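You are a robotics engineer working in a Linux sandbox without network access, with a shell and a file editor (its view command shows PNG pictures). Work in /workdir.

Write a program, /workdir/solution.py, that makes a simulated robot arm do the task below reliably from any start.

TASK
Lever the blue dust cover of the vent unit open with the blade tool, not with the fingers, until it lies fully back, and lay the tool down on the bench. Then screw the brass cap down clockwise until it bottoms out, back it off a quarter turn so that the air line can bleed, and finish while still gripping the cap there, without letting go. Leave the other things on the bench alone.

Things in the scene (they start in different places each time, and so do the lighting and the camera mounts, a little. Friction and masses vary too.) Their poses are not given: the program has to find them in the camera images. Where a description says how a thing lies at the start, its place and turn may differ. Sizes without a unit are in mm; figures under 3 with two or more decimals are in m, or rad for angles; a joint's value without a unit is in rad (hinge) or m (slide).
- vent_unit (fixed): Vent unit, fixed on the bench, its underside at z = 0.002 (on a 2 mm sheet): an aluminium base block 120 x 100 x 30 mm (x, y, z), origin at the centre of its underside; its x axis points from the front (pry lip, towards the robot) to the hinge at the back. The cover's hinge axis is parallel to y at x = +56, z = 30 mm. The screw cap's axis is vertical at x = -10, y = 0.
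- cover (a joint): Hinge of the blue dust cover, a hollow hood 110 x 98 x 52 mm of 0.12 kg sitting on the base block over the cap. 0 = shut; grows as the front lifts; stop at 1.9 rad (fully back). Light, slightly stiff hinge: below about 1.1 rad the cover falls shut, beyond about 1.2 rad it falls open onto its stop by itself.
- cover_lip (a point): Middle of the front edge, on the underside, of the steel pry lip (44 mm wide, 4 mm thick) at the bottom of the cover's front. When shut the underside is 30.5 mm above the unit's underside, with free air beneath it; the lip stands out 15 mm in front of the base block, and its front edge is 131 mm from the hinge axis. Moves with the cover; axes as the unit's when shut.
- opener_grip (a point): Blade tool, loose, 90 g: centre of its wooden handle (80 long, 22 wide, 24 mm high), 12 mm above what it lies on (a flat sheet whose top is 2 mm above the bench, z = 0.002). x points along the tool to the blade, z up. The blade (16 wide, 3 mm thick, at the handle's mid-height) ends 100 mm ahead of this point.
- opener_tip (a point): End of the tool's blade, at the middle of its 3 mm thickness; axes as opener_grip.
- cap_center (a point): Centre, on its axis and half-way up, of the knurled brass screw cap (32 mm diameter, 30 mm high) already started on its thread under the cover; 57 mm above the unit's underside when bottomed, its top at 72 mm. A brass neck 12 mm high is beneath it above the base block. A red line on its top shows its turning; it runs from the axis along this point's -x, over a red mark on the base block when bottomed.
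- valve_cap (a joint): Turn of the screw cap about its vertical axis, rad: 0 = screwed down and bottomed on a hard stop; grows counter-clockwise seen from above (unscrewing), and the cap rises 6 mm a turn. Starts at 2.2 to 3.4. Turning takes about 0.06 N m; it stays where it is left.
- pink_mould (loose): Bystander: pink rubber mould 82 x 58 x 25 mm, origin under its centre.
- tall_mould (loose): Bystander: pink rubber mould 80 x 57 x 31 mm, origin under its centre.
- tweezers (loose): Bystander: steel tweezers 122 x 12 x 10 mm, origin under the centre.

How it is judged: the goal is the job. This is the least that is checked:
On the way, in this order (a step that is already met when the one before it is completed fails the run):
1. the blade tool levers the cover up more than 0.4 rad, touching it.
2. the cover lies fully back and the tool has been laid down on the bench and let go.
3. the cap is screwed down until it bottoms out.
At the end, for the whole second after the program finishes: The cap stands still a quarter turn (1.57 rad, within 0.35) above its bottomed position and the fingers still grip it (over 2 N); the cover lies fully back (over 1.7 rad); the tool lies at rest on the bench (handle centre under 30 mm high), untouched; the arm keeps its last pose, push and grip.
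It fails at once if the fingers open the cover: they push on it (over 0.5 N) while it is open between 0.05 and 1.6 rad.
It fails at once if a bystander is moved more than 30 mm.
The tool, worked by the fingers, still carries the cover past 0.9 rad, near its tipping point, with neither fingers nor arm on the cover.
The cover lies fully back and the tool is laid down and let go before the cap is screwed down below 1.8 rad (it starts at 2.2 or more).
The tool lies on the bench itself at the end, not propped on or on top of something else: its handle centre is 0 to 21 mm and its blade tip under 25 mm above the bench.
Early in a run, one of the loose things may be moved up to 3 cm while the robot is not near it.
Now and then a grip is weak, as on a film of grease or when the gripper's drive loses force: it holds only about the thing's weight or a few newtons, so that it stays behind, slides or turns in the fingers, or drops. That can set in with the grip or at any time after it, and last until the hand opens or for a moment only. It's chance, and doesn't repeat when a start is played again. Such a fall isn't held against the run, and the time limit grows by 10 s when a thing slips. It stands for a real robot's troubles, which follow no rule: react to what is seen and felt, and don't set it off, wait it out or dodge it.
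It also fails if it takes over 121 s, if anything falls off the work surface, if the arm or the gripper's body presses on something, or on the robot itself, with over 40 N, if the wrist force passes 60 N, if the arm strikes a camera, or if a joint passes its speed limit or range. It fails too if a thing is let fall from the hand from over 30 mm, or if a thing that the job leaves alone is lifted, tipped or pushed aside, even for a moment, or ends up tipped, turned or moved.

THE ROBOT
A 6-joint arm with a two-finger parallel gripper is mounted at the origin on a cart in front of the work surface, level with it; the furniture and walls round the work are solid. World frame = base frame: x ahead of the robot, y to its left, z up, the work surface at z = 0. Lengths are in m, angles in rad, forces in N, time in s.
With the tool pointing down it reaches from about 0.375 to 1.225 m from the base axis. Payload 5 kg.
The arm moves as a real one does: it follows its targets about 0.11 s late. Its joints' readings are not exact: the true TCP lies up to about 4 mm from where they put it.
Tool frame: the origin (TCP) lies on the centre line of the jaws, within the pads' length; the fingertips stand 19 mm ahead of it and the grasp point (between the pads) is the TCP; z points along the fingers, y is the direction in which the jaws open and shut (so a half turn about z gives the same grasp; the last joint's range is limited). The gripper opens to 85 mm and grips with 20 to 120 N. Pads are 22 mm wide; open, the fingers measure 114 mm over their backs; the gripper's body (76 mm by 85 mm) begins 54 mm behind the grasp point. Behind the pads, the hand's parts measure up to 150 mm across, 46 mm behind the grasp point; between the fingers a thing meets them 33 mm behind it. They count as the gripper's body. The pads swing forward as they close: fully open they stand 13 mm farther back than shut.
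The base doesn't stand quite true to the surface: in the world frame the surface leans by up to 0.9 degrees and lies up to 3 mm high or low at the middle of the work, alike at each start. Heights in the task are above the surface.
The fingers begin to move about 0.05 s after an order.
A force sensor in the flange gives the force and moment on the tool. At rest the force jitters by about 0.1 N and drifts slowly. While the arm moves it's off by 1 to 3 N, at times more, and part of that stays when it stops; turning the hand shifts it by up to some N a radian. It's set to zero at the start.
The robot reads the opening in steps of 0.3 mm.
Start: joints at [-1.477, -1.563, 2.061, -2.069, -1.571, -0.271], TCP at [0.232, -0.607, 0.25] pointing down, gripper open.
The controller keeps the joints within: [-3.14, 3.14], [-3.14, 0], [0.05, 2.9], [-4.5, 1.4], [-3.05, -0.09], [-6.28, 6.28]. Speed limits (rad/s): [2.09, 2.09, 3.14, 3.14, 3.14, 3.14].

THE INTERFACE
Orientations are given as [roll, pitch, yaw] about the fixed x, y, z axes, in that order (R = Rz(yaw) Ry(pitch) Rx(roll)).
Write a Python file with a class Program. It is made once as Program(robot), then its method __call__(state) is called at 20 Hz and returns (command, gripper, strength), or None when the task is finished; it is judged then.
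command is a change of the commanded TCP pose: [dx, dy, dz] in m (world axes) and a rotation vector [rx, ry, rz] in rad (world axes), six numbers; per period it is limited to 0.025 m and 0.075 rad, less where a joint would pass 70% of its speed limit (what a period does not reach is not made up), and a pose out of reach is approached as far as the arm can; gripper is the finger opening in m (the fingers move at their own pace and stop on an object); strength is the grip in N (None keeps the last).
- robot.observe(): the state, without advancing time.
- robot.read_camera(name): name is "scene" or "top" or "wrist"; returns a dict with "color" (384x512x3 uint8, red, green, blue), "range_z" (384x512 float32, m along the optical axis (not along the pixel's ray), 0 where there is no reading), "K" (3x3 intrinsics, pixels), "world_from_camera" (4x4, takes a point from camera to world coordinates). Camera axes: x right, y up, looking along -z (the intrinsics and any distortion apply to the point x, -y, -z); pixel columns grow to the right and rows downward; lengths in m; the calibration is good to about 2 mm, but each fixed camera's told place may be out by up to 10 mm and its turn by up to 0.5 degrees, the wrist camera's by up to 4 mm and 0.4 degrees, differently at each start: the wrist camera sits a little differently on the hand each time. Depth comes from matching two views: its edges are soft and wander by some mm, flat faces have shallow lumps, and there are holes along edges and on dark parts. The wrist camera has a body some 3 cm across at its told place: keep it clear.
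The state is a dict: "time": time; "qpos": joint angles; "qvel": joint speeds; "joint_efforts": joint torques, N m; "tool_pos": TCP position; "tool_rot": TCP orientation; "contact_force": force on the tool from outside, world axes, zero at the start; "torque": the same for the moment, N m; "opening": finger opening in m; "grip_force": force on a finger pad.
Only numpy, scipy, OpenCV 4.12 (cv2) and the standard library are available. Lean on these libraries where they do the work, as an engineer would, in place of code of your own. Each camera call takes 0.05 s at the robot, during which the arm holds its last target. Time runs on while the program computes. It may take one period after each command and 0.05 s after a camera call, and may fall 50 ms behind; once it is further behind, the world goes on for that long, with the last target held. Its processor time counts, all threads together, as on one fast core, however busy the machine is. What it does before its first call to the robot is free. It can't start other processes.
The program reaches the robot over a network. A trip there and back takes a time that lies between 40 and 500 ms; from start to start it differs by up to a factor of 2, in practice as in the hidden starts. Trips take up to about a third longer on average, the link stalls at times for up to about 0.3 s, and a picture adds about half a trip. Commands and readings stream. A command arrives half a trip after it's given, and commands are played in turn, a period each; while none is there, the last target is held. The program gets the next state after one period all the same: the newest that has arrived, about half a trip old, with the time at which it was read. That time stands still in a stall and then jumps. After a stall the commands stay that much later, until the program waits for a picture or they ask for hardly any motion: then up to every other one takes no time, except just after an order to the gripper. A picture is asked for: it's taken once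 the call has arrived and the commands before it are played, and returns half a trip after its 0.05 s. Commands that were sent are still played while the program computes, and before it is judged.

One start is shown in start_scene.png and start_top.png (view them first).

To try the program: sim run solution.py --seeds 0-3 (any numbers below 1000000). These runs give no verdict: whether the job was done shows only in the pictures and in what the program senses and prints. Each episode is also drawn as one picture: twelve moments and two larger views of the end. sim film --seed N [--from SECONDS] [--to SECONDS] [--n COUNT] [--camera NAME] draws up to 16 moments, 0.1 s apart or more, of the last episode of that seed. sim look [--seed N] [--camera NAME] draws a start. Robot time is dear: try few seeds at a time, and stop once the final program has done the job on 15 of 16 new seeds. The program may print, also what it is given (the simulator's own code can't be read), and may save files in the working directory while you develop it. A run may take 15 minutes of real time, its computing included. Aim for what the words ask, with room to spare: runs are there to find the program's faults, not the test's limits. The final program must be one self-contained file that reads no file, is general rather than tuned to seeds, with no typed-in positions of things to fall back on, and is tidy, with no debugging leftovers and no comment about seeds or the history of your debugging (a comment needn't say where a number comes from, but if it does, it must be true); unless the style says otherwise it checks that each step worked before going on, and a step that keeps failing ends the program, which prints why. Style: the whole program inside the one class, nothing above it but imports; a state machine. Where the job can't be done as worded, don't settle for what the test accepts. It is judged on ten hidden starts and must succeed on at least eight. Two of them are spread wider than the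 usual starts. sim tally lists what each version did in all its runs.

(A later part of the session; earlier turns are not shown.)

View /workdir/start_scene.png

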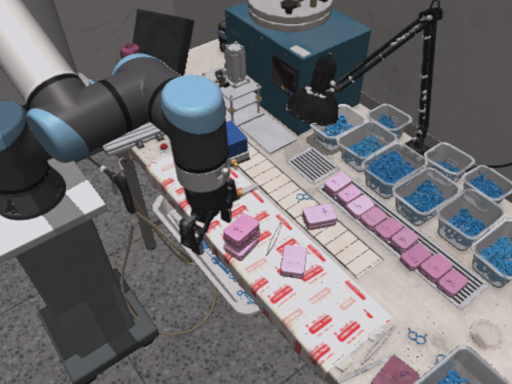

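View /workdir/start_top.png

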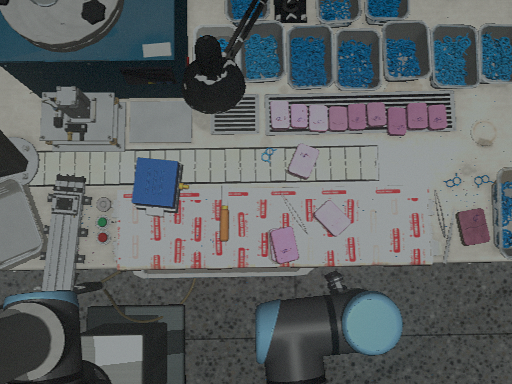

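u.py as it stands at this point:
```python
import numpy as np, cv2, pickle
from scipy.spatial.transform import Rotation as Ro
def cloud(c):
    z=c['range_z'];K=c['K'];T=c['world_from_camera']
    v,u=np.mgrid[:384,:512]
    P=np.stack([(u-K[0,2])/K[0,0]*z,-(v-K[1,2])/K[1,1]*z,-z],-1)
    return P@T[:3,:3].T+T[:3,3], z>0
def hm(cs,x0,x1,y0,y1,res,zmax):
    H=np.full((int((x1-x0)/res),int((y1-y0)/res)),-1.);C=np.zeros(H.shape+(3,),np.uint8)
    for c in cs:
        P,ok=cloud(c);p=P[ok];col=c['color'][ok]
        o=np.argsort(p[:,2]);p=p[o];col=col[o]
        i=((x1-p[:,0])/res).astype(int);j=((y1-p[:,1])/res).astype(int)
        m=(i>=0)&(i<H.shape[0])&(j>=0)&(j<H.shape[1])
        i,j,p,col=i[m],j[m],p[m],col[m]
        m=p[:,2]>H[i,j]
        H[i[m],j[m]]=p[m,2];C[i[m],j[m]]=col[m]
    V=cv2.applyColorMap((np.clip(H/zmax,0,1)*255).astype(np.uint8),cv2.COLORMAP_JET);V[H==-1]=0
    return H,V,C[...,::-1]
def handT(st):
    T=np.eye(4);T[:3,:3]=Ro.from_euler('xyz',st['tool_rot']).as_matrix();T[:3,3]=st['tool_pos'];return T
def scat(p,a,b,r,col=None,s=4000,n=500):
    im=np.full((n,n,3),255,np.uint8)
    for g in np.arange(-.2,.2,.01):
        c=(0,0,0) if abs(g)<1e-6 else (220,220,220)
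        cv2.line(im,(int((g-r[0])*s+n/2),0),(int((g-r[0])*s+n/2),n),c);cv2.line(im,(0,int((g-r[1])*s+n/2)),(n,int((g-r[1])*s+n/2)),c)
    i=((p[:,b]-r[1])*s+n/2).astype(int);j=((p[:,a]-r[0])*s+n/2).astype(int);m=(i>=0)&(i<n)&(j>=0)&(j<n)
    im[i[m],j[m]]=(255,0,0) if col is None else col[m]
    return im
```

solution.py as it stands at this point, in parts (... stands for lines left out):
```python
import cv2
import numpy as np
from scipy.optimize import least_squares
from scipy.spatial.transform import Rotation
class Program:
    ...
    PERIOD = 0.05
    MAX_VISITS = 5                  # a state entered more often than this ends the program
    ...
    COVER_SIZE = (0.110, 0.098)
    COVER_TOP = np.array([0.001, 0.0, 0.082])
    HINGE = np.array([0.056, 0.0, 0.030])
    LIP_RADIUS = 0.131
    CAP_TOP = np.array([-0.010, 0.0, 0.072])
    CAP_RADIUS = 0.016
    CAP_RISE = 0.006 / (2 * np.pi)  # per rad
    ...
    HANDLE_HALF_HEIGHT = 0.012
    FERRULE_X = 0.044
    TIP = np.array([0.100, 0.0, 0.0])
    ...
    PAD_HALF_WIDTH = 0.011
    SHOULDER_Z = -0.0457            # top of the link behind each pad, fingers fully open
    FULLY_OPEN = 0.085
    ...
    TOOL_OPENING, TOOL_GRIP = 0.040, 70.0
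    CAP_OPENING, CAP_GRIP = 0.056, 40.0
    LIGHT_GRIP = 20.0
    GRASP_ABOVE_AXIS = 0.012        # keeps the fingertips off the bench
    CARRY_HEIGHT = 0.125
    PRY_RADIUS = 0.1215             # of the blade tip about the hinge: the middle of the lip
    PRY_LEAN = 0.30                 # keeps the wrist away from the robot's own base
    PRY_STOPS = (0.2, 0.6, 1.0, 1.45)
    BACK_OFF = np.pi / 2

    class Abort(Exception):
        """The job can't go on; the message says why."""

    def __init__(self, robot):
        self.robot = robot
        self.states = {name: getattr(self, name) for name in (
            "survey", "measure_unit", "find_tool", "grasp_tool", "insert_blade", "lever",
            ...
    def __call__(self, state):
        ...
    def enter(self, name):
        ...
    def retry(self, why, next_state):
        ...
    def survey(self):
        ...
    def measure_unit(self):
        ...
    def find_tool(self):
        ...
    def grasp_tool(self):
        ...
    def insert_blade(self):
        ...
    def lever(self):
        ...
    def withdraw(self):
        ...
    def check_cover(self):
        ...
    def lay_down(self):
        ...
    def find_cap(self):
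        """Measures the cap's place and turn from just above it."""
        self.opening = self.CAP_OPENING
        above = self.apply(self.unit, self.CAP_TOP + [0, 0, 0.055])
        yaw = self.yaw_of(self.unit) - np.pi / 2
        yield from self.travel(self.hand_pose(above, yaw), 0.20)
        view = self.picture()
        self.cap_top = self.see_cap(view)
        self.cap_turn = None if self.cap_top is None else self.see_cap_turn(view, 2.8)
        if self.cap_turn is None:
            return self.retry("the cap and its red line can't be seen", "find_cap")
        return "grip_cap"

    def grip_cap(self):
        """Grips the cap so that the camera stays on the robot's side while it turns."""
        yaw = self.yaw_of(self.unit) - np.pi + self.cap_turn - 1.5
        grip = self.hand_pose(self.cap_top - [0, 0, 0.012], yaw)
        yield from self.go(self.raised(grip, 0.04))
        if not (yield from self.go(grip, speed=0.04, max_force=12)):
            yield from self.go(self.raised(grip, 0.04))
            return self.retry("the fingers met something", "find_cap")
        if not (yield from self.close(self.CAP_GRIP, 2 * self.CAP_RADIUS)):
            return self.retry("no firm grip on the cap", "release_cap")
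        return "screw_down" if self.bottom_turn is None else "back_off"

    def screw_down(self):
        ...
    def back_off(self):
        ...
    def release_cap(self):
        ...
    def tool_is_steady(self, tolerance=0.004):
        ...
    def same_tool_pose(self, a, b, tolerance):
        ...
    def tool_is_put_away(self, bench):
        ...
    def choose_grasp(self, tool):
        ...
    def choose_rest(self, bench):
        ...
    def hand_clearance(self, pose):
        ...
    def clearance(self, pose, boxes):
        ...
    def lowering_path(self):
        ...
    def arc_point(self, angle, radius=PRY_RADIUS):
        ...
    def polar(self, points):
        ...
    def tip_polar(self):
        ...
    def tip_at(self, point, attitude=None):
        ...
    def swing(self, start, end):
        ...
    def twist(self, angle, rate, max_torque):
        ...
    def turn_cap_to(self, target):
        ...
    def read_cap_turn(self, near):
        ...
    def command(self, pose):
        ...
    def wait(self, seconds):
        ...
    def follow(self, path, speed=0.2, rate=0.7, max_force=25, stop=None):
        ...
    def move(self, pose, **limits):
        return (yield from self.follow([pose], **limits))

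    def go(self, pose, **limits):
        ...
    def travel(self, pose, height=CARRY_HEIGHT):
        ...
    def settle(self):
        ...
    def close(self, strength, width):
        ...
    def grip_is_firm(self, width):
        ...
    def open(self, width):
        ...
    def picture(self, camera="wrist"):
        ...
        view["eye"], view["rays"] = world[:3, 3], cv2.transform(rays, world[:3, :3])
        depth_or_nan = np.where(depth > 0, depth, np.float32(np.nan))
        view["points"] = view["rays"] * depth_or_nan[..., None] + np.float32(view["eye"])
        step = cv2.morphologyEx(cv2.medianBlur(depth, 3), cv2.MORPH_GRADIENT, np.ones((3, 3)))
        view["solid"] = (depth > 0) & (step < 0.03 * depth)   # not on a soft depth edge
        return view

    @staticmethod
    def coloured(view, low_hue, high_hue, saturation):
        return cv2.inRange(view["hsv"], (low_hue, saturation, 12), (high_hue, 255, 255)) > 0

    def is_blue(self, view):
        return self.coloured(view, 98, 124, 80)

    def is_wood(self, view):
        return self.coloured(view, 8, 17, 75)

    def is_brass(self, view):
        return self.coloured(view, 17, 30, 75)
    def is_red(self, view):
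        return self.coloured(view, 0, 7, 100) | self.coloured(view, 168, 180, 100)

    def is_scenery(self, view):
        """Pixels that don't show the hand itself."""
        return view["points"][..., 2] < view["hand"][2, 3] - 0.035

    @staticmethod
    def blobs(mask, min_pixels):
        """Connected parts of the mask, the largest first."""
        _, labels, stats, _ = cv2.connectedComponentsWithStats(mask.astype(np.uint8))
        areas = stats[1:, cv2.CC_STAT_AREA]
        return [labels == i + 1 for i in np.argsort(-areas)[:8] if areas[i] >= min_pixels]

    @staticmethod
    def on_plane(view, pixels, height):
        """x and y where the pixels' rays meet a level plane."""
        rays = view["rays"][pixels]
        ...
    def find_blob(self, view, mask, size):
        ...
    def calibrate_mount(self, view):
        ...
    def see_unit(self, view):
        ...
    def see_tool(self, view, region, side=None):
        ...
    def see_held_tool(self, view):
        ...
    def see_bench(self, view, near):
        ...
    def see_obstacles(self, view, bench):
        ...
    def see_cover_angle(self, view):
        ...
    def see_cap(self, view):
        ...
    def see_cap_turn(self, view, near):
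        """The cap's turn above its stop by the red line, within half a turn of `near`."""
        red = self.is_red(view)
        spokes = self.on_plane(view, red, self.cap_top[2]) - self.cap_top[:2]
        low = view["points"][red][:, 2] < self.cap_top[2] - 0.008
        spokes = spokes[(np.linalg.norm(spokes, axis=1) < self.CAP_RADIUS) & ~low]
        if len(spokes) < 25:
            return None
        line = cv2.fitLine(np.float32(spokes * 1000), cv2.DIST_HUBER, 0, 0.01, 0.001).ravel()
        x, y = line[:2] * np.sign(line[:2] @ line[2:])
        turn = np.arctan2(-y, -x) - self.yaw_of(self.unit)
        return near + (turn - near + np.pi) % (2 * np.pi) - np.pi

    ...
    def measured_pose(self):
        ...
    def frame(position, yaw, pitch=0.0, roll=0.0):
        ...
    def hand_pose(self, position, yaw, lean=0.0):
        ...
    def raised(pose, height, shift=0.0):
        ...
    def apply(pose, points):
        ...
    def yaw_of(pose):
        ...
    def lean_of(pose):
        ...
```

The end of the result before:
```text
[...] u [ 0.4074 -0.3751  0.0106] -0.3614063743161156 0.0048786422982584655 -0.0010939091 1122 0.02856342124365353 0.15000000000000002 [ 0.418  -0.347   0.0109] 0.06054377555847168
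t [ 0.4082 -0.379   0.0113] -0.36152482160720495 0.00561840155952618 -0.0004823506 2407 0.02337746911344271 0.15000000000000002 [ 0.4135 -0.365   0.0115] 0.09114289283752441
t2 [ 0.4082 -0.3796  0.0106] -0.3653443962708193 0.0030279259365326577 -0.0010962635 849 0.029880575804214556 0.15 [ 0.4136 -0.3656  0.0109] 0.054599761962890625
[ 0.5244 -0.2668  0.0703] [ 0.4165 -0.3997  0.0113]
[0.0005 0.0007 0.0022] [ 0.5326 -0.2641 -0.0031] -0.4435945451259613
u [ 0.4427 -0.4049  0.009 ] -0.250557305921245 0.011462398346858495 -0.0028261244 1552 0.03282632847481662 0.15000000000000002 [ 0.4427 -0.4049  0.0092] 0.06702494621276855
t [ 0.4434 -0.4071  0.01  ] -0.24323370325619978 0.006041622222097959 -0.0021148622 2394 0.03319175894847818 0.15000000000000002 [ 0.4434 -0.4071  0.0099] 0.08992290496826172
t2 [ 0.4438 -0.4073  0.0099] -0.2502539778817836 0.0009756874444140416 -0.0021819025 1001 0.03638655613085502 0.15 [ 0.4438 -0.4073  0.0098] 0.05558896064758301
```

```bash
cd /workdir; python3 - <<'E'
s=open('solution.py').read()
s=s.replace('''        return (yield from self.follow([pose], **limits))
''','''        """Moves straight to the pose, turning the way that keeps the last joint in range."""
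        start, end = (self.unwrap(self.yaw_of(p), self.MID_YAW) for p in (self.pose, pose))
        path = [pose]
        if abs(end - start) > 3:
            path.insert(0, self.hand_pose((self.pose + pose)[:3, 3] / 2, (start + end) / 2))
        return (yield from self.follow(path, **limits))
''')
s=s.replace('''    BACK_OFF = np.pi / 2
''','''    BACK_OFF = np.pi / 2
    MID_YAW = -1.9                  # the hand's yaw stays within half a turn of this
''')
s=s.replace('''        turn = np.arctan2(-y, -x) - self.yaw_of(self.unit)
        return near + (turn - near + np.pi) % (2 * np.pi) - np.pi
''','''        return self.unwrap(np.arctan2(-y, -x) - self.yaw_of(self.unit), near)
''')
s=s.replace('''    @staticmethod
    def yaw_of(''','''    @staticmethod
    def unwrap(angle, near):
        return near + (angle - near + np.pi) % (2 * np.pi) - np.pi

    @staticmethod
    def yaw_of(''')
s=s.replace('''        yaw = self.yaw_of(self.unit) - np.pi + self.cap_turn - 1.5
        grip = self.hand_pose(self.cap_top - [0, 0, 0.012], yaw)
''','''        grip = self.hand_pose(self.cap_top - [0, 0, 0.012], self.cap_turn - 4.5)
''')
s=s.replace('''        yaw = self.yaw_of(self.unit) - np.pi / 2
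        yield from self.travel(self.hand_pose(above, yaw), 0.20)''','''        yield from self.travel(self.hand_pose(above, -np.pi / 2), 0.20)''')
open('solution.py','w').write(s)
E
python3 mk.py; sim run dbg.py --seeds 2
```

```text
seed 2: ran (80.38 s, 0.07 s of it while the program computed)
  peaks (forces smoothed over 0.04 s; joint_speed as a share of its limit): {'wrist_N': 59.7, 'joint_speed': 0.31}
  printed:
    0.0 survey 
    0.2 measure_unit 
       3.4 calibrate_mount [-0.0033  0.0012 -0.0006]
       3.4 see_unit (array([ 0.5245, -0.2402, -0.0034]), np.float64(-0.307))
    3.4 find_tool 
    5.8 grasp_tool (array([ 0.4261, -0.4141,  0.0099]), np.float64(-0.28), np.float64(0.002), np.float64(0.0128), array([ 0.4343, -0.3853,  0.0099]))
       11.4 see_held_tool (array([0.0882, 0.0003, 0.0193]), 0.146, 6, 0.0212)
    11.4 s, grasp_tool: the tool slipped on lifting
    11.4 lay_down 
    14.1 find_tool 
    15.7 grasp_tool (array([ 0.4341, -0.3861,  0.0077]), np.float64(-0.27), np.float64(-0.004), np.float64(0.0313), array([ 0.4343, -0.3853,  0.0099]))
       21.4 see_held_tool (array([ 0.0852, -0.0001, -0.0003]), 0.149, 69, 0.0226)
    21.4 insert_blade 
       25.0 see_held_tool (array([ 0.0851,  0.    , -0.0005]), 0.151, 69, 0.0226)
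    27.9 lever 
       29.1 see_held_tool (array([ 0.0851, -0.0002, -0.0004]), 0.149, 69, 0.0226)
       30.9 see_held_tool (array([ 0.0851, -0.    , -0.0004]), 0.15, 69, 0.0226)
       32.7 see_held_tool (array([ 0.0851, -0.0001, -0.0003]), 0.149, 69, 0.0226)
       34.6 see_held_tool (array([ 0.0852, -0.    , -0.0001]), 0.147, 69, 0.0226)
    34.6 check_cover 
       36.5 see_cover_angle 1.908
       36.5 see_held_tool (array([ 0.0852, -0.    , -0.0005]), 0.15, 69, 0.0226)
    36.5 lay_down 
       39.9 see_held_tool (array([ 0.0851, -0.    , -0.    ]), 0.146, 69, 0.0226)
    42.3 find_tool 
    44.3 find_cap (array([ 0.4336, -0.3844,  0.0076]), np.float64(-0.27), np.float64(0.002), np.float64(0.0323), array([ 0.4343, -0.3853,  0.0099]))
       48.9 see_cap (array([ 0.5147, -0.2394,  0.071 ]), array([-0.0096, -0.0022,  0.0744]))
       48.9 see_cap_turn 2.527
    48.9 grip_cap 
    52.7 screw_down 
       55.7 see_cap_turn 1.608
    55.7 s, screw_down: the cap didn't follow the fingers
    55.7 release_cap 
       56.5 see_cap_turn 1.608
    56.5 grip_cap 
    60.0 screw_down 
       63.8 see_cap_turn 0.252
       67.6 see_cap_turn -0.02
    67.6 back_off 
       69.8 see_cap_turn 0.175
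    69.8 s, back_off: the cap didn't follow the fingers
    69.8 release_cap 
       70.6 see_cap_turn 0.158
    70.6 grip_cap 
    74.1 back_off 
       77.9 see_cap_turn 1.552
    Done: cover open, tool laid down, cap held a quarter turn above its stop.
    /workdir/d/r_2184395.pkl
seed 2 drawn, picture: /workdir/pics/film_5_2.png
1 run
```

View /workdir/pics/film_5_2.png

```bash
cd /workdir; cat > v.py <<'E'
import sys
from u import *
np.set_printoptions(precision=2,suppress=True,linewidth=200)
d=pickle.load(open(sys.argv[1],'rb'))
I=[]
for s,n,t,c in d['shots']:
    im=c['color'][...,::-1].copy();cv2.putText(im,'%s %.1f'%(s,t),(5,20),0,.7,(0,255,0),2);I.append(cv2.resize(im,(384,288)))
while len(I)%5: I.append(I[0]*0)
cv2.imwrite('m.png',np.vstack([np.hstack(I[i:i+5]) for i in range(0,len(I),5)]))
if len(sys.argv)>2:
  a,b,k=float(sys.argv[2]),float(sys.argv[3]),int(sys.argv[4])
  for s,st,p in d['log'][::k]:
    if a<=st['time']<=b:
        R=handT(st)[:3,:3]
        print('%.2f'%st['time'],s[:8],'yaw %.2f'%st['tool_rot'][2],'z %.1f'%(st['tool_pos'][2]*1e3),'err',(st['tool_pos']-p[:3,3])*1e3,'F',st['contact_force'].round(1),'Fh',(R.T@st['contact_force']).round(1),'T',st['torque'],'g %.0f o %.1f'%(st['grip_force'],st['opening']*1e3))
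E
python3 v.py d/r_2184395.pkl 51 80 4;
```

View /workdir/m.png

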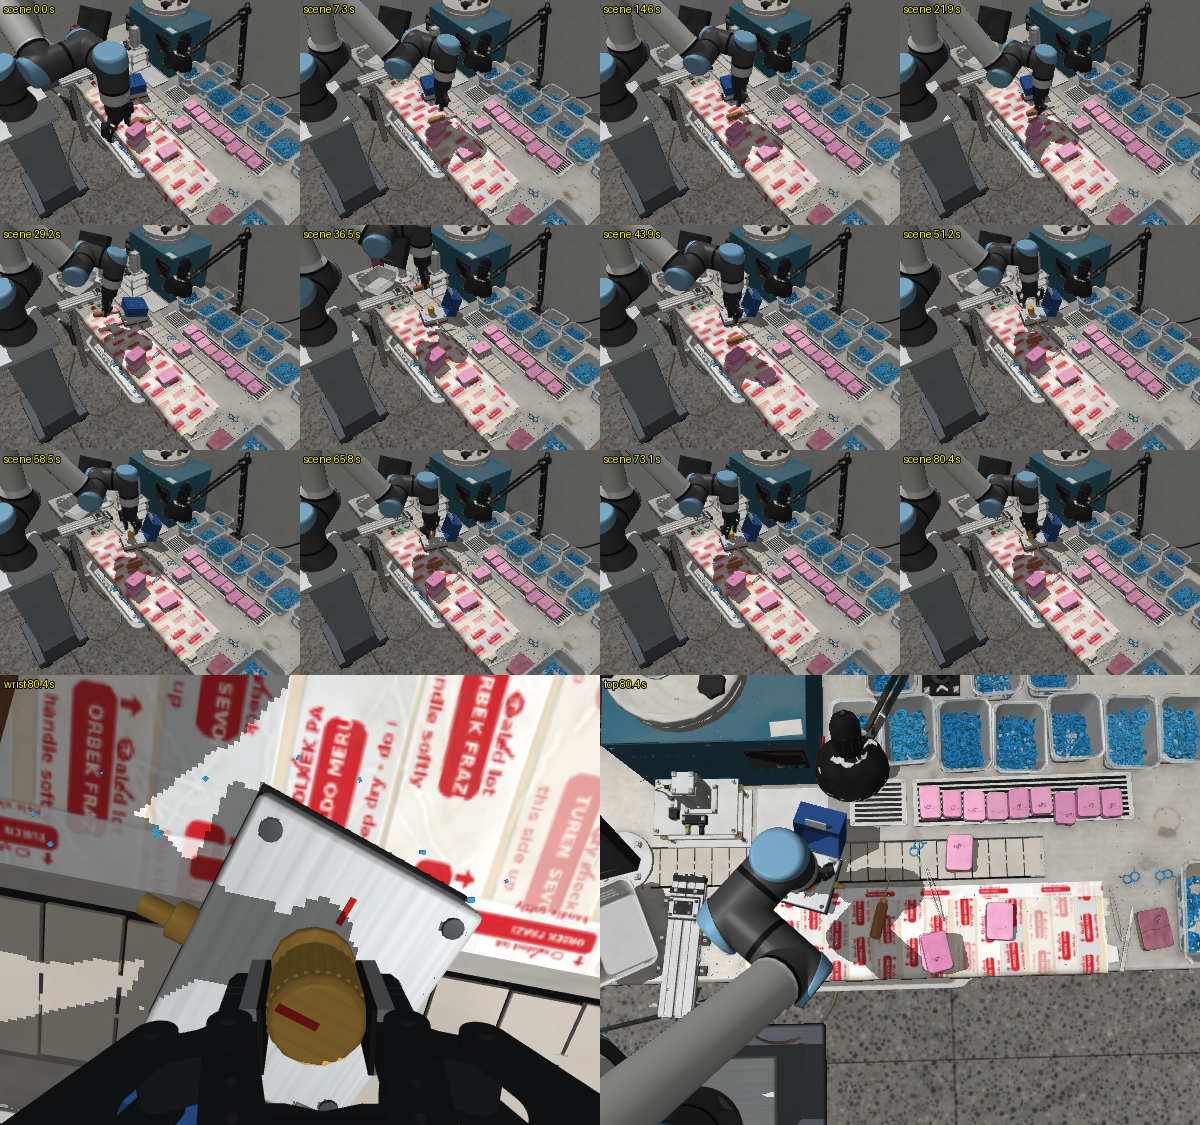

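```text
51.05 grip_cap yaw -1.97 z 94.9 err [ 0.03 -0.03 15.93] F [-1.  -1.5  0.6] Fh [ 1.8  0.4 -0.6] T [0.01 0.01 0.03] g 0 o 56.0
51.26 grip_cap yaw -1.97 z 86.9 err [ 0.02 -0.02 16.84] F [-1.7 -0.7 -0.2] Fh [1.3 1.3 0.2] T [0.01 0.   0.02] g 0 o 56.0
51.46 grip_cap yaw -1.97 z 78.1 err [ 0.   -0.02 15.61] F [-1.8 -1.8  1.2] Fh [ 2.3  1.  -1.2] T [0.02 0.02 0.03] g 0 o 56.0
51.66 grip_cap yaw -1.97 z 69.2 err [-0.   -0.   10.08] F [-1.9 -2.4  0.8] Fh [ 2.9  0.8 -0.8] T [0.01 0.01 0.03] g 0 o 56.0
51.86 grip_cap yaw -1.97 z 62.1 err [-0.04  0.01  3.12] F [-1.4 -0.6  0.4] Fh [ 1.1  1.1 -0.4] T [0.   0.   0.03] g 0 o 56.0
52.06 grip_cap yaw -1.97 z 59.2 err [-0.04  0.02  0.22] F [-1.  -1.5  0.3] Fh [ 1.8  0.4 -0.3] T [0.01 0.01 0.03] g 0 o 56.0
52.25 grip_cap yaw -1.97 z 59.0 err [-0.01  0.01  0.  ] F [-1.2 -1.2  0.7] Fh [ 1.6  0.6 -0.7] T [0.01 0.01 0.03] g 0 o 56.0
52.46 grip_cap yaw -1.97 z 59.0 err [-0. -0.  0.] F [-0.9 -1.3  0.1] Fh [ 1.5  0.4 -0.1] T [0.   0.01 0.02] g 0 o 39.2
52.65 grip_cap yaw -1.97 z 59.1 err [-0.31  0.12  0.1 ] F [-13.5   4.6  18.3] Fh [  1.1  14.2 -18.3] T [1.72 3.52 0.02] g 43 o 31.0
52.83 screw_do yaw -1.97 z 59.1 err [-0.31  0.11  0.12] F [-13.2   4.9  18.1] Fh [  0.6  14.1 -18.1] T [1.71 3.49 0.02] g 43 o 31.0
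53.05 screw_do yaw -1.97 z 59.1 err [-0.32  0.12  0.19] F [-13.4   4.3  17.9] Fh [  1.3  14.  -17.9] T [1.71 3.5  0.03] g 42 o 31.0
53.24 screw_do yaw -1.99 z 59.1 err [-0.33  0.13  0.29] F [-14.    4.7  18.7] Fh [  1.5  14.7 -18.7] T [1.79 3.71 0.09] g 42 o 31.0
53.45 screw_do yaw -2.08 z 59.0 err [-0.41  0.16  0.31] F [-17.1   5.8  20.9] Fh [  3.2  17.8 -20.9] T [2.12 4.35 0.1 ] g 43 o 31.0
53.65 screw_do yaw -2.20 z 58.8 err [-0.52  0.24  0.29] F [-20.1   8.6  24.5] Fh [  4.9  21.3 -24.5] T [2.6  5.15 0.1 ] g 43 o 31.0
53.85 screw_do yaw -2.32 z 58.7 err [-0.63  0.34  0.26] F [-22.8   9.8  28. ] Fh [  8.5  23.3 -28. ] T [3.15 5.9  0.11] g 43 o 31.0
54.06 screw_do yaw -2.45 z 58.5 err [-0.73  0.45  0.22] F [-26.2  11.7  32.5] Fh [ 12.8  25.7 -32.5] T [3.79 6.57 0.11] g 44 o 31.0
54.26 screw_do yaw -2.58 z 58.4 err [-0.8   0.57  0.19] F [-28.3  13.2  35.4] Fh [ 16.9  26.4 -35.3] T [4.44 7.12 0.12] g 44 o 31.0
54.46 screw_do yaw -2.70 z 58.2 err [-0.86  0.7   0.17] F [-30.3  16.9  37.7] Fh [ 20.3  28.2 -37.6] T [5.12 7.56 0.12] g 45 o 31.0
54.63 screw_do yaw -2.81 z 58.1 err [-0.91  0.83  0.16] F [-30.9  20.   41.3] Fh [ 22.8  29.  -41.2] T [5.73 7.87 0.13] g 45 o 31.0
54.86 screw_do yaw -2.95 z 57.9 err [-0.82  0.85  0.01] F [-33.   22.2  44.1] Fh [ 28.3  28.  -44. ] T [6.51 8.13 0.13] g 45 o 31.0
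55.06 screw_do yaw -3.07 z 57.8 err [-0.28  0.44 -0.17] F [-34.1  24.3  45.4] Fh [ 32.3  26.8 -45.3] T [7.12 8.22 0.14] g 45 o 31.0
55.25 screw_do yaw -3.05 z 57.9 err [-0.11  0.29 -0.16] F [-30.2  20.4  40.2] Fh [ 28.4  23.1 -40.1] T [ 6.12  7.19 -0.08] g 45 o 31.0
55.45 screw_do yaw -2.94 z 58.1 err [-0.27  0.35  0.04] F [-20.3  12.6  27.2] Fh [ 17.4  16.4 -27.2] T [ 3.82  4.74 -0.05] g 44 o 31.0
55.66 release_ yaw -2.89 z 58.1 err [-0.32  0.34  0.12] F [-18.    9.8  23.5] Fh [ 15.1  14.  -23.5] T [ 3.08  3.94 -0.05] g 43 o 31.0
56.23 release_ yaw -2.89 z 58.2 err [-0.32  0.33  0.13] F [-17.6  10.3  23.7] Fh [ 14.5  14.4 -23.6] T [ 3.08  3.93 -0.04] g 43 o 31.0
56.42 release_ yaw -2.89 z 58.1 err [-0.    0.01  0.06] F [-3.4 -0.8  0.2] Fh [ 3.5  0.1 -0.2] T [ 0.   -0.03  0.06] g 0 o 49.2
57.01 grip_cap yaw -2.89 z 58.0 err [ -0.3    0.28 -12.83] F [-3.7 -1.3  0.2] Fh [ 3.9 -0.4 -0.2] T [-0.   -0.03  0.06] g 0 o 56.0
57.19 grip_cap yaw -2.89 z 59.3 err [ -0.93   0.87 -35.62] F [-3.4 -1.5 -2. ] Fh [ 3.7 -0.6  2. ] T [ 0.   -0.02  0.06] g 0 o 56.0
57.38 grip_cap yaw -2.89 z 73.9 err [ -0.71   0.61 -24.25] F [-2.8 -2.2 -0.7] Fh [ 3.2 -1.4  0.7] T [ 0.   -0.02  0.06] g 0 o 56.0
57.61 grip_cap yaw -2.89 z 95.8 err [ 0.14 -0.11 -2.33] F [-3.7 -1.1  0.4] Fh [ 3.8 -0.1 -0.4] T [-0.   -0.02  0.06] g 0 o 56.0
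57.80 grip_cap yaw -2.89 z 98.1 err [ 0.06 -0.05  0.56] F [-3.7 -1.  -0.4] Fh [ 3.8 -0.1  0.4] T [ 0.   -0.03  0.05] g 0 o 56.0
57.98 grip_cap yaw -2.89 z 98.1 err [-0.   -0.    5.01] F [-4.  -1.  -0.2] Fh [4.1 0.  0.2] T [-0.   -0.02  0.06] g 0 o 56.0
58.20 grip_cap yaw -2.89 z 97.1 err [ 0.03 -0.02 12.35] F [-3.9 -0.9 -0.6] Fh [4.  0.  0.6] T [-0.   -0.03  0.05] g 0 o 56.0
58.40 grip_cap yaw -2.89 z 93.6 err [ 0.05 -0.05 17.68] F [-3.7 -0.8  0.7] Fh [ 3.8  0.1 -0.7] T [ 0.01 -0.02  0.06] g 0 o 56.0
58.59 grip_cap yaw -2.89 z 86.1 err [ 0.02 -0.03 19.07] F [-3.  -0.6  0.4] Fh [ 3.1  0.1 -0.4] T [ 0.01 -0.02  0.06] g 0 o 56.0
58.80 grip_cap yaw -2.89 z 76.8 err [-0.   -0.01 16.49] F [-4.5 -0.3  0.7] Fh [ 4.4  0.8 -0.7] T [ 0.01 -0.02  0.07] g 0 o 56.0
59.00 grip_cap yaw -2.89 z 68.0 err [ 0.   -0.01  9.86] F [-3.5 -1.6 -0. ] Fh [ 3.8 -0.6  0. ] T [ 0.01 -0.02  0.05] g 0 o 56.0
59.21 grip_cap yaw -2.89 z 60.8 err [-0.04  0.02  2.71] F [-4.  -0.7  0.1] Fh [ 4.   0.3 -0.1] T [ 0.01 -0.01  0.06] g 0 o 56.0
59.41 grip_cap yaw -2.89 z 58.3 err [-0.04  0.03  0.15] F [-3.9 -1.3  0.2] Fh [ 4.1 -0.3 -0.2] T [ 0.02 -0.01  0.06] g 0 o 56.0
59.60 grip_cap yaw -2.89 z 58.1 err [-0.01  0.    0.01] F [-3.8 -1.3  0.3] Fh [ 4.  -0.3 -0.3] T [ 0.01 -0.02  0.06] g 0 o 56.0
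59.79 grip_cap yaw -2.89 z 58.1 err [-0.01 -0.01  0.01] F [-3.8 -1.3  0.2] Fh [ 4.  -0.3 -0.2] T [ 0.01 -0.02  0.06] g 0 o 39.2
60.00 grip_cap yaw -2.89 z 58.2 err [-0.18  1.18  0.06] F [-15.9  25.   34.5] Fh [  9.2  28.2 -34.5] T [7.51 3.48 0.11] g 40 o 31.3
60.20 screw_do yaw -2.89 z 58.2 err [-0.18  1.17  0.09] F [-16.4  24.8  34.4] Fh [  9.7  28.2 -34.3] T [7.48 3.48 0.11] g 40 o 31.3
60.41 screw_do yaw -2.89 z 58.2 err [-0.18  1.19  0.17] F [-16.1  24.8  34.6] Fh [  9.6  28.  -34.6] T [7.49 3.49 0.13] g 39 o 31.3
60.58 screw_do yaw -2.93 z 58.1 err [-0.18  1.19  0.26] F [-16.   24.7  34. ] Fh [ 10.5  27.5 -33.9] T [7.56 3.48 0.15] g 39 o 31.3
60.80 screw_do yaw -3.04 z 58.0 err [-0.18  1.23  0.28] F [-16.1  25.3  35. ] Fh [ 13.3  26.9 -35. ] T [7.72 3.43 0.14] g 39 o 31.3
61.00 screw_do yaw 3.13 z 57.9 err [-0.17  1.26  0.28] F [-17.2  26.8  34.5] Fh [ 17.6  26.6 -34.5] T [7.88 3.36 0.15] g 39 o 31.3
61.21 screw_do yaw 2.99 z 57.8 err [-0.16  1.3   0.28] F [-15.9  28.1  35.4] Fh [ 19.9  25.5 -35.3] T [8.06 3.26 0.14] g 39 o 31.3
61.39 screw_do yaw 2.88 z 57.7 err [-0.14  1.33  0.28] F [-17.4  28.7  34.8] Fh [ 24.3  23.3 -34.7] T [8.17 3.13 0.15] g 40 o 31.3
61.58 screw_do yaw 2.76 z 57.6 err [-0.12  1.36  0.29] F [-15.5  29.1  34.9] Fh [ 25.3  21.3 -34.9] T [8.27 2.99 0.14] g 40 o 31.3
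61.80 screw_do yaw 2.62 z 57.4 err [-0.09  1.38  0.27] F [-16.   31.3  34.7] Fh [ 29.4  19.2 -34.6] T [8.39 2.82 0.15] g 40 o 31.3
62.00 screw_do yaw 2.49 z 57.3 err [-0.07  1.42  0.28] F [-14.6  30.9  34.5] Fh [ 30.3  15.9 -34.5] T [8.46 2.64 0.15] g 40 o 31.3
62.21 screw_do yaw 2.36 z 57.2 err [-0.04  1.44  0.28] F [-14.3  31.3  33.7] Fh [ 32.2  12.3 -33.6] T [8.53 2.44 0.15] g 40 o 31.3
62.41 screw_do yaw 2.24 z 57.1 err [-0.01  1.45  0.23] F [-13.4  31.4  33.6] Fh [ 33.    8.9 -33.6] T [8.57 2.25 0.14] g 40 o 31.3
62.60 screw_do yaw 2.13 z 57.0 err [0.02 1.47 0.14] F [-13.1  33.   33.9] Fh [ 35.    6.3 -33.8] T [8.6  2.06 0.14] g 40 o 31.3
62.80 screw_do yaw 2.05 z 56.9 err [0.04 1.47 0.07] F [-12.   33.2  33.1] Fh [ 35.    4.8 -33. ] T [8.6  1.97 0.13] g 40 o 31.3
63.01 screw_do yaw 2.04 z 56.9 err [0.04 1.47 0.06] F [-12.   33.1  32.7] Fh [ 35.1   4.1 -32.6] T [8.6  1.95 0.14] g 40 o 31.3
63.21 screw_do yaw 2.03 z 56.9 err [0.04 1.48 0.05] F [-11.9  33.2  33. ] Fh [ 35.    4.2 -33. ] T [8.59 1.94 0.13] g 40 o 31.3
63.41 screw_do yaw 2.03 z 56.9 err [0.04 1.47 0.06] F [-11.8  33.1  32.8] Fh [ 35.    4.3 -32.7] T [8.59 1.94 0.13] g 40 o 31.3
63.60 screw_do yaw 2.03 z 56.9 err [0.04 1.48 0.05] F [-11.7  33.   32.9] Fh [ 34.8   4.4 -32.8] T [8.6  1.94 0.13] g 40 o 31.3
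63.81 screw_do yaw 2.03 z 56.9 err [0.03 1.47 0.05] F [-12.1  33.4  33. ] Fh [ 35.4   4.2 -32.9] T [8.6  1.94 0.12] g 40 o 31.3
64.36 screw_do yaw 2.03 z 56.9 err [0.03 1.47 0.06] F [-12.3  33.2  33.4] Fh [ 35.2   3.8 -33.3] T [8.6  1.95 0.12] g 40 o 31.3
64.56 screw_do yaw 2.03 z 56.9 err [0.04 1.47 0.09] F [-12.2  33.1  32.8] Fh [ 35.1   3.8 -32.7] T [8.59 1.95 0.14] g 40 o 31.3
64.77 screw_do yaw 2.02 z 56.9 err [0.04 1.47 0.11] F [-12.1  33.3  33.6] Fh [ 35.3   3.5 -33.6] T [8.6  1.91 0.14] g 40 o 31.3
64.95 screw_do yaw 1.99 z 56.8 err [0.05 1.47 0.12] F [-11.9  32.7  33. ] Fh [ 34.7   2.6 -33. ] T [8.59 1.87 0.13] g 40 o 31.3
65.17 screw_do yaw 1.96 z 56.8 err [0.06 1.48 0.11] F [-11.7  32.9  33. ] Fh [ 34.9   1.7 -33. ] T [8.59 1.82 0.14] g 40 o 31.3
65.37 screw_do yaw 1.93 z 56.8 err [0.06 1.47 0.12] F [-11.9  33.   32.6] Fh [ 35.2   0.5 -32.5] T [8.6  1.77 0.14] g 40 o 31.3
65.55 screw_do yaw 1.90 z 56.7 err [0.07 1.47 0.12] F [-11.8  33.3  32.2] Fh [ 35.4  -0.3 -32.1] T [8.6  1.72 0.13] g 40 o 31.3
65.76 screw_do yaw 1.87 z 56.7 err [0.08 1.48 0.12] F [-10.2  33.4  32.3] Fh [ 35.    0.1 -32.3] T [8.59 1.67 0.13] g 40 o 31.3
65.94 screw_do yaw 1.84 z 56.7 err [0.09 1.48 0.12] F [-10.2  33.7  32. ] Fh [ 35.2  -0.8 -31.9] T [8.6  1.62 0.14] g 40 o 31.3
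66.17 screw_do yaw 1.80 z 56.7 err [0.11 1.48 0.12] F [-10.3  33.6  31.9] Fh [ 35.1  -2.2 -31.9] T [8.59 1.56 0.13] g 40 o 31.3
66.37 screw_do yaw 1.77 z 56.6 err [0.11 1.47 0.12] F [-10.2  33.5  31.9] Fh [ 34.9  -3.2 -31.9] T [8.55 1.56 0.41] g 40 o 31.3
66.55 screw_do yaw 1.74 z 56.6 err [0.11 1.41 0.09] F [-9.5 31.8 30.2] Fh [ 33.   -3.9 -30.1] T [8.   1.44 0.84] g 40 o 31.3
66.76 screw_do yaw 1.72 z 56.6 err [0.1  1.27 0.07] F [-8.8 28.8 26.1] Fh [ 29.8  -4.3 -26. ] T [7.09 1.26 0.94] g 39 o 31.3
66.96 screw_do yaw 1.72 z 56.6 err [0.1  1.27 0.06] F [-9.1 29.2 26.7] Fh [ 30.3  -4.6 -26.6] T [7.12 1.32 0.98] g 39 o 31.3
67.17 screw_do yaw 1.72 z 56.6 err [0.1  1.27 0.06] F [-8.9 28.9 26.6] Fh [ 30.   -4.4 -26.6] T [7.13 1.32 0.99] g 39 o 31.3
67.37 screw_do yaw 1.72 z 56.6 err [0.1  1.27 0.06] F [-9.1 29.  26.6] Fh [ 30.   -4.7 -26.6] T [7.11 1.32 0.99] g 39 o 31.3
67.56 screw_do yaw 1.72 z 56.6 err [0.1  1.27 0.05] F [-8.8 28.9 26.9] Fh [ 29.9  -4.4 -26.8] T [7.12 1.33 0.99] g 39 o 31.3
68.14 back_off yaw 1.72 z 56.6 err [0.1  1.26 0.03] F [-9.1 29.1 26.6] Fh [ 30.2  -4.6 -26.6] T [7.12 1.33 0.99] g 39 o 31.3
68.33 back_off yaw 1.72 z 56.6 err [ 0.1   1.26 -0.06] F [-8.9 28.7 26.3] Fh [ 29.8  -4.4 -26.3] T [7.12 1.32 0.93] g 39 o 31.3
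68.53 back_off yaw 1.76 z 56.6 err [ 0.09  1.27 -0.13] F [-8.3 28.6 25.6] Fh [ 29.7  -2.8 -25.5] T [7.15 1.2  0.23] g 39 o 31.3
68.73 back_off yaw 1.86 z 56.7 err [ 0.08  1.26 -0.05] F [-9.  29.1 26.2] Fh [ 30.5  -0.4 -26.1] T [ 7.18  1.17 -0.05] g 39 o 31.3
68.93 back_off yaw 1.93 z 56.7 err [0.08 1.26 0.02] F [-9.3 28.5 26.3] Fh [ 30.    1.5 -26.2] T [ 7.18  1.18 -0.04] g 39 o 31.3
69.13 back_off yaw 1.94 z 56.8 err [0.07 1.26 0.04] F [-8.8 28.5 26.2] Fh [ 29.8   2.1 -26.2] T [ 7.18  1.19 -0.05] g 39 o 31.3
69.33 back_off yaw 1.94 z 56.8 err [0.08 1.26 0.03] F [-8.8 28.  26.3] Fh [ 29.4   1.9 -26.2] T [ 7.18  1.19 -0.05] g 39 o 31.3
69.53 back_off yaw 1.94 z 56.7 err [0.07 1.27 0.03] F [-8.9 28.4 26.3] Fh [ 29.7   1.9 -26.3] T [ 7.18  1.19 -0.04] g 39 o 31.3
69.72 back_off yaw 1.94 z 56.8 err [0.07 1.26 0.03] F [-9.2 28.1 26.3] Fh [ 29.6   1.7 -26.2] T [ 7.18  1.19 -0.05] g 39 o 31.3
70.27 release_ yaw 1.94 z 56.8 err [0.07 1.26 0.03] F [-8.9 28.3 26.1] Fh [ 29.6   1.9 -26. ] T [ 7.17  1.2  -0.03] g 39 o 31.3
70.47 release_ yaw 1.94 z 56.8 err [0.01 0.22 0.06] F [-4.8  2.  -0. ] Fh [ 3.6 -3.7  0. ] T [-0.05 -0.03  0.06] g 0 o 43.2
71.04 grip_cap yaw 1.94 z 56.7 err [-0.01 -0.   -7.2 ] F [-4.7  1.9  0.1] Fh [ 3.5 -3.7 -0.1] T [-0.02 -0.03  0.05] g 0 o 56.0
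71.25 grip_cap yaw 1.94 z 57.1 err [ -0.07   0.04 -32.4 ] F [-4.6  2.  -0.4] Fh [ 3.5 -3.6  0.4] T [-0.02 -0.03  0.05] g 0 o 56.0
71.43 grip_cap yaw 1.94 z 68.0 err [ -0.19   0.13 -28.69] F [-6.3  2.5 -1.8] Fh [ 4.6 -5.   1.8] T [-0.02 -0.01  0.05] g 0 o 56.0
71.65 grip_cap yaw 1.94 z 92.2 err [ 0.19 -0.16 -4.55] F [-4.9  2.3  1.2] Fh [ 3.9 -3.8 -1.2] T [-0.03 -0.03  0.05] g 0 o 56.0
71.83 grip_cap yaw 1.94 z 96.6 err [ 0.08 -0.07  0.47] F [-4.4  2.  -0.5] Fh [ 3.5 -3.4  0.5] T [-0.02 -0.02  0.05] g 0 o 56.0
72.03 grip_cap yaw 1.94 z 96.7 err [ 0.01 -0.01  5.02] F [-4.5  2.3 -0. ] Fh [ 3.8 -3.3  0. ] T [-0.02 -0.02  0.05] g 0 o 56.0
72.22 grip_cap yaw 1.94 z 96.1 err [ 0.02 -0.02 12.74] F [-4.3  1.8  0.2] Fh [ 3.3 -3.3 -0.2] T [-0.02 -0.02  0.05] g 0 o 56.0
72.45 grip_cap yaw 1.94 z 90.8 err [ 0.04 -0.04 16.33] F [-4.5  2.6  1.1] Fh [ 4.  -3.2 -1.1] T [-0.02 -0.03  0.05] g 0 o 56.0
72.65 grip_cap yaw 1.94 z 82.5 err [ 0.01 -0.02 16.86] F [-4.4  2.6 -0. ] Fh [ 4.  -3.1  0. ] T [-0.02 -0.03  0.06] g 0 o 56.0
72.84 grip_cap yaw 1.94 z 74.0 err [ 0.01 -0.01 15.02] F [-5.4  2.   0.3] Fh [ 3.8 -4.3 -0.3] T [-0.02 -0.03  0.05] g 0 o 56.0
73.03 grip_cap yaw 1.94 z 65.5 err [ 0.   -0.01  8.81] F [-5.2  2.1 -0.2] Fh [ 3.9 -4.1  0.2] T [-0.02 -0.04  0.05] g 0 o 56.0
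73.25 grip_cap yaw 1.94 z 58.7 err [-0.04  0.02  1.98] F [-4.7  2.2  0.6] Fh [ 3.7 -3.6 -0.6] T [-0.02 -0.03  0.05] g 0 o 56.0
73.45 grip_cap yaw 1.94 z 56.8 err [-0.03  0.02  0.08] F [-4.7  2.3  0.3] Fh [ 3.8 -3.5 -0.3] T [-0.01 -0.03  0.05] g 0 o 56.0
73.63 grip_cap yaw 1.94 z 56.7 err [-0.01  0.    0.  ] F [-4.8  2.1  0.7] Fh [ 3.7 -3.7 -0.7] T [-0.01 -0.03  0.05] g 0 o 56.0
73.85 grip_cap yaw 1.94 z 56.8 err [0.1  0.02 0.04] F [14.5 12.1 12.9] Fh [  6.1  17.9 -12.9] T [ 3.   -5.82  0.09] g 13 o 31.6
74.05 grip_cap yaw 1.94 z 57.0 err [0.52 0.1  0.32] F [0.9 8.6 6. ] Fh [ 7.6  4.  -6. ] T [ 1.71 -1.57  0.08] g 45 o 31.0
74.22 back_off yaw 1.94 z 57.0 err [0.52 0.1  0.29] F [0.9 8.5 5.7] Fh [ 7.6  4.  -5.7] T [ 1.7  -1.56  0.08] g 45 o 31.0
74.44 back_off yaw 1.94 z 57.1 err [0.53 0.1  0.2 ] F [1.2 8.4 5.7] Fh [ 7.4  4.2 -5.7] T [ 1.71 -1.59  0.02] g 45 o 31.0
74.64 back_off yaw 1.98 z 57.1 err [0.55 0.12 0.11] F [2.3 9.3 4.7] Fh [ 7.6  5.9 -4.7] T [ 1.8  -1.9  -0.01] g 45 o 31.0
74.84 back_off yaw 2.08 z 57.2 err [0.65 0.16 0.09] F [ 4.7 10.5  3.4] Fh [ 6.8  9.2 -3.4] T [ 2.04 -2.55 -0.  ] g 45 o 31.0
75.05 back_off yaw 2.21 z 57.3 err [0.77 0.25 0.11] F [6.7 9.8 2.2] Fh [ 3.9 11.3 -2.2] T [ 2.42 -3.31 -0.  ] g 44 o 31.0
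75.23 back_off yaw 2.32 z 57.4 err [0.85 0.34 0.1 ] F [10.  11.   2.7] Fh [ 1.1 14.8 -2.7] T [ 2.84 -3.9  -0.  ] g 44 o 31.0
75.44 back_off yaw 2.46 z 57.6 err [0.95 0.44 0.11] F [10.4 13.2  1.2] Fh [ 0.3 16.8 -1.1] T [ 3.39 -4.48  0.01] g 44 o 31.0
75.64 back_off yaw 2.58 z 57.7 err [1.03 0.55 0.11] F [12.1 14.6  2.1] Fh [-2.5 18.8 -2. ] T [ 3.98 -4.93  0.01] g 44 o 31.0
75.82 back_off yaw 2.69 z 57.8 err [1.08 0.68 0.09] F [13.1 15.7  1.5] Fh [-5.  19.8 -1.5] T [ 4.53 -5.23  0.01] g 45 o 31.0
76.03 back_off yaw 2.83 z 57.9 err [1.13 0.81 0.09] F [15.2 18.8  3.5] Fh [-8.7 22.6 -3.4] T [ 5.26 -5.48  0.01] g 45 o 31.0
76.24 back_off yaw 2.96 z 58.0 err [1.16 0.96 0.08] F [15.8 20.6  5.1] Fh [-11.9  23.1  -5. ] T [ 5.99 -5.59  0.02] g 45 o 31.0
76.45 back_off yaw 3.09 z 58.1 err [1.17 1.11 0.1 ] F [15.9 23.2  6.9] Fh [-14.9  23.9  -6.8] T [ 6.75 -5.58  0.01] g 45 o 31.0
76.63 back_off yaw -3.07 z 58.2 err [1.17 1.24 0.16] F [14.9 25.2  9.7] Fh [-16.6  24.2  -9.6] T [ 7.4  -5.46  0.01] g 45 o 31.0
76.85 back_off yaw -2.98 z 58.3 err [1.15 1.36 0.24] F [14.8 26.9 10.3] Fh [-19.   24.2 -10.1] T [ 7.89 -5.29  0.01] g 45 o 31.0
77.05 back_off yaw -2.95 z 58.3 err [1.14 1.38 0.26] F [15.3 26.8 11.1] Fh [-20.1  23.4 -11. ] T [ 7.99 -5.26  0.  ] g 45 o 31.0
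77.22 back_off yaw -2.95 z 58.3 err [1.14 1.39 0.27] F [15.2 26.7 10.6] Fh [-20.1  23.3 -10.5] T [ 8.   -5.26  0.01] g 45 o 31.0
77.44 back_off yaw -2.95 z 58.3 err [1.15 1.39 0.27] F [15.1 27.4 10.7] Fh [-20.1  24.  -10.6] T [ 8.   -5.26  0.01] g 45 o 31.0
77.62 back_off yaw -2.95 z 58.3 err [1.14 1.39 0.26] F [15.  27.  10.9] Fh [-19.9  23.6 -10.8] T [ 8.   -5.26  0.  ] g 45 o 31.0
77.84 back_off yaw -2.95 z 58.3 err [1.14 1.39 0.27] F [15.  27.3 10.8] Fh [-20.   23.9 -10.6] T [ 8.   -5.26  0.01] g 45 o 31.0
78.51 back_off yaw -2.95 z 58.3 err [1.14 1.39 0.26] F [14.8 26.8 10.9] Fh [-19.7  23.4 -10.8] T [ 8.   -5.26  0.02] g 45 o 31.0
78.72 back_off yaw -2.95 z 58.3 err [1.13 1.39 0.26] F [15.2 27.1 10.5] Fh [-20.2  23.7 -10.4] T [ 8.01 -5.26  0.01] g 45 o 31.0
```

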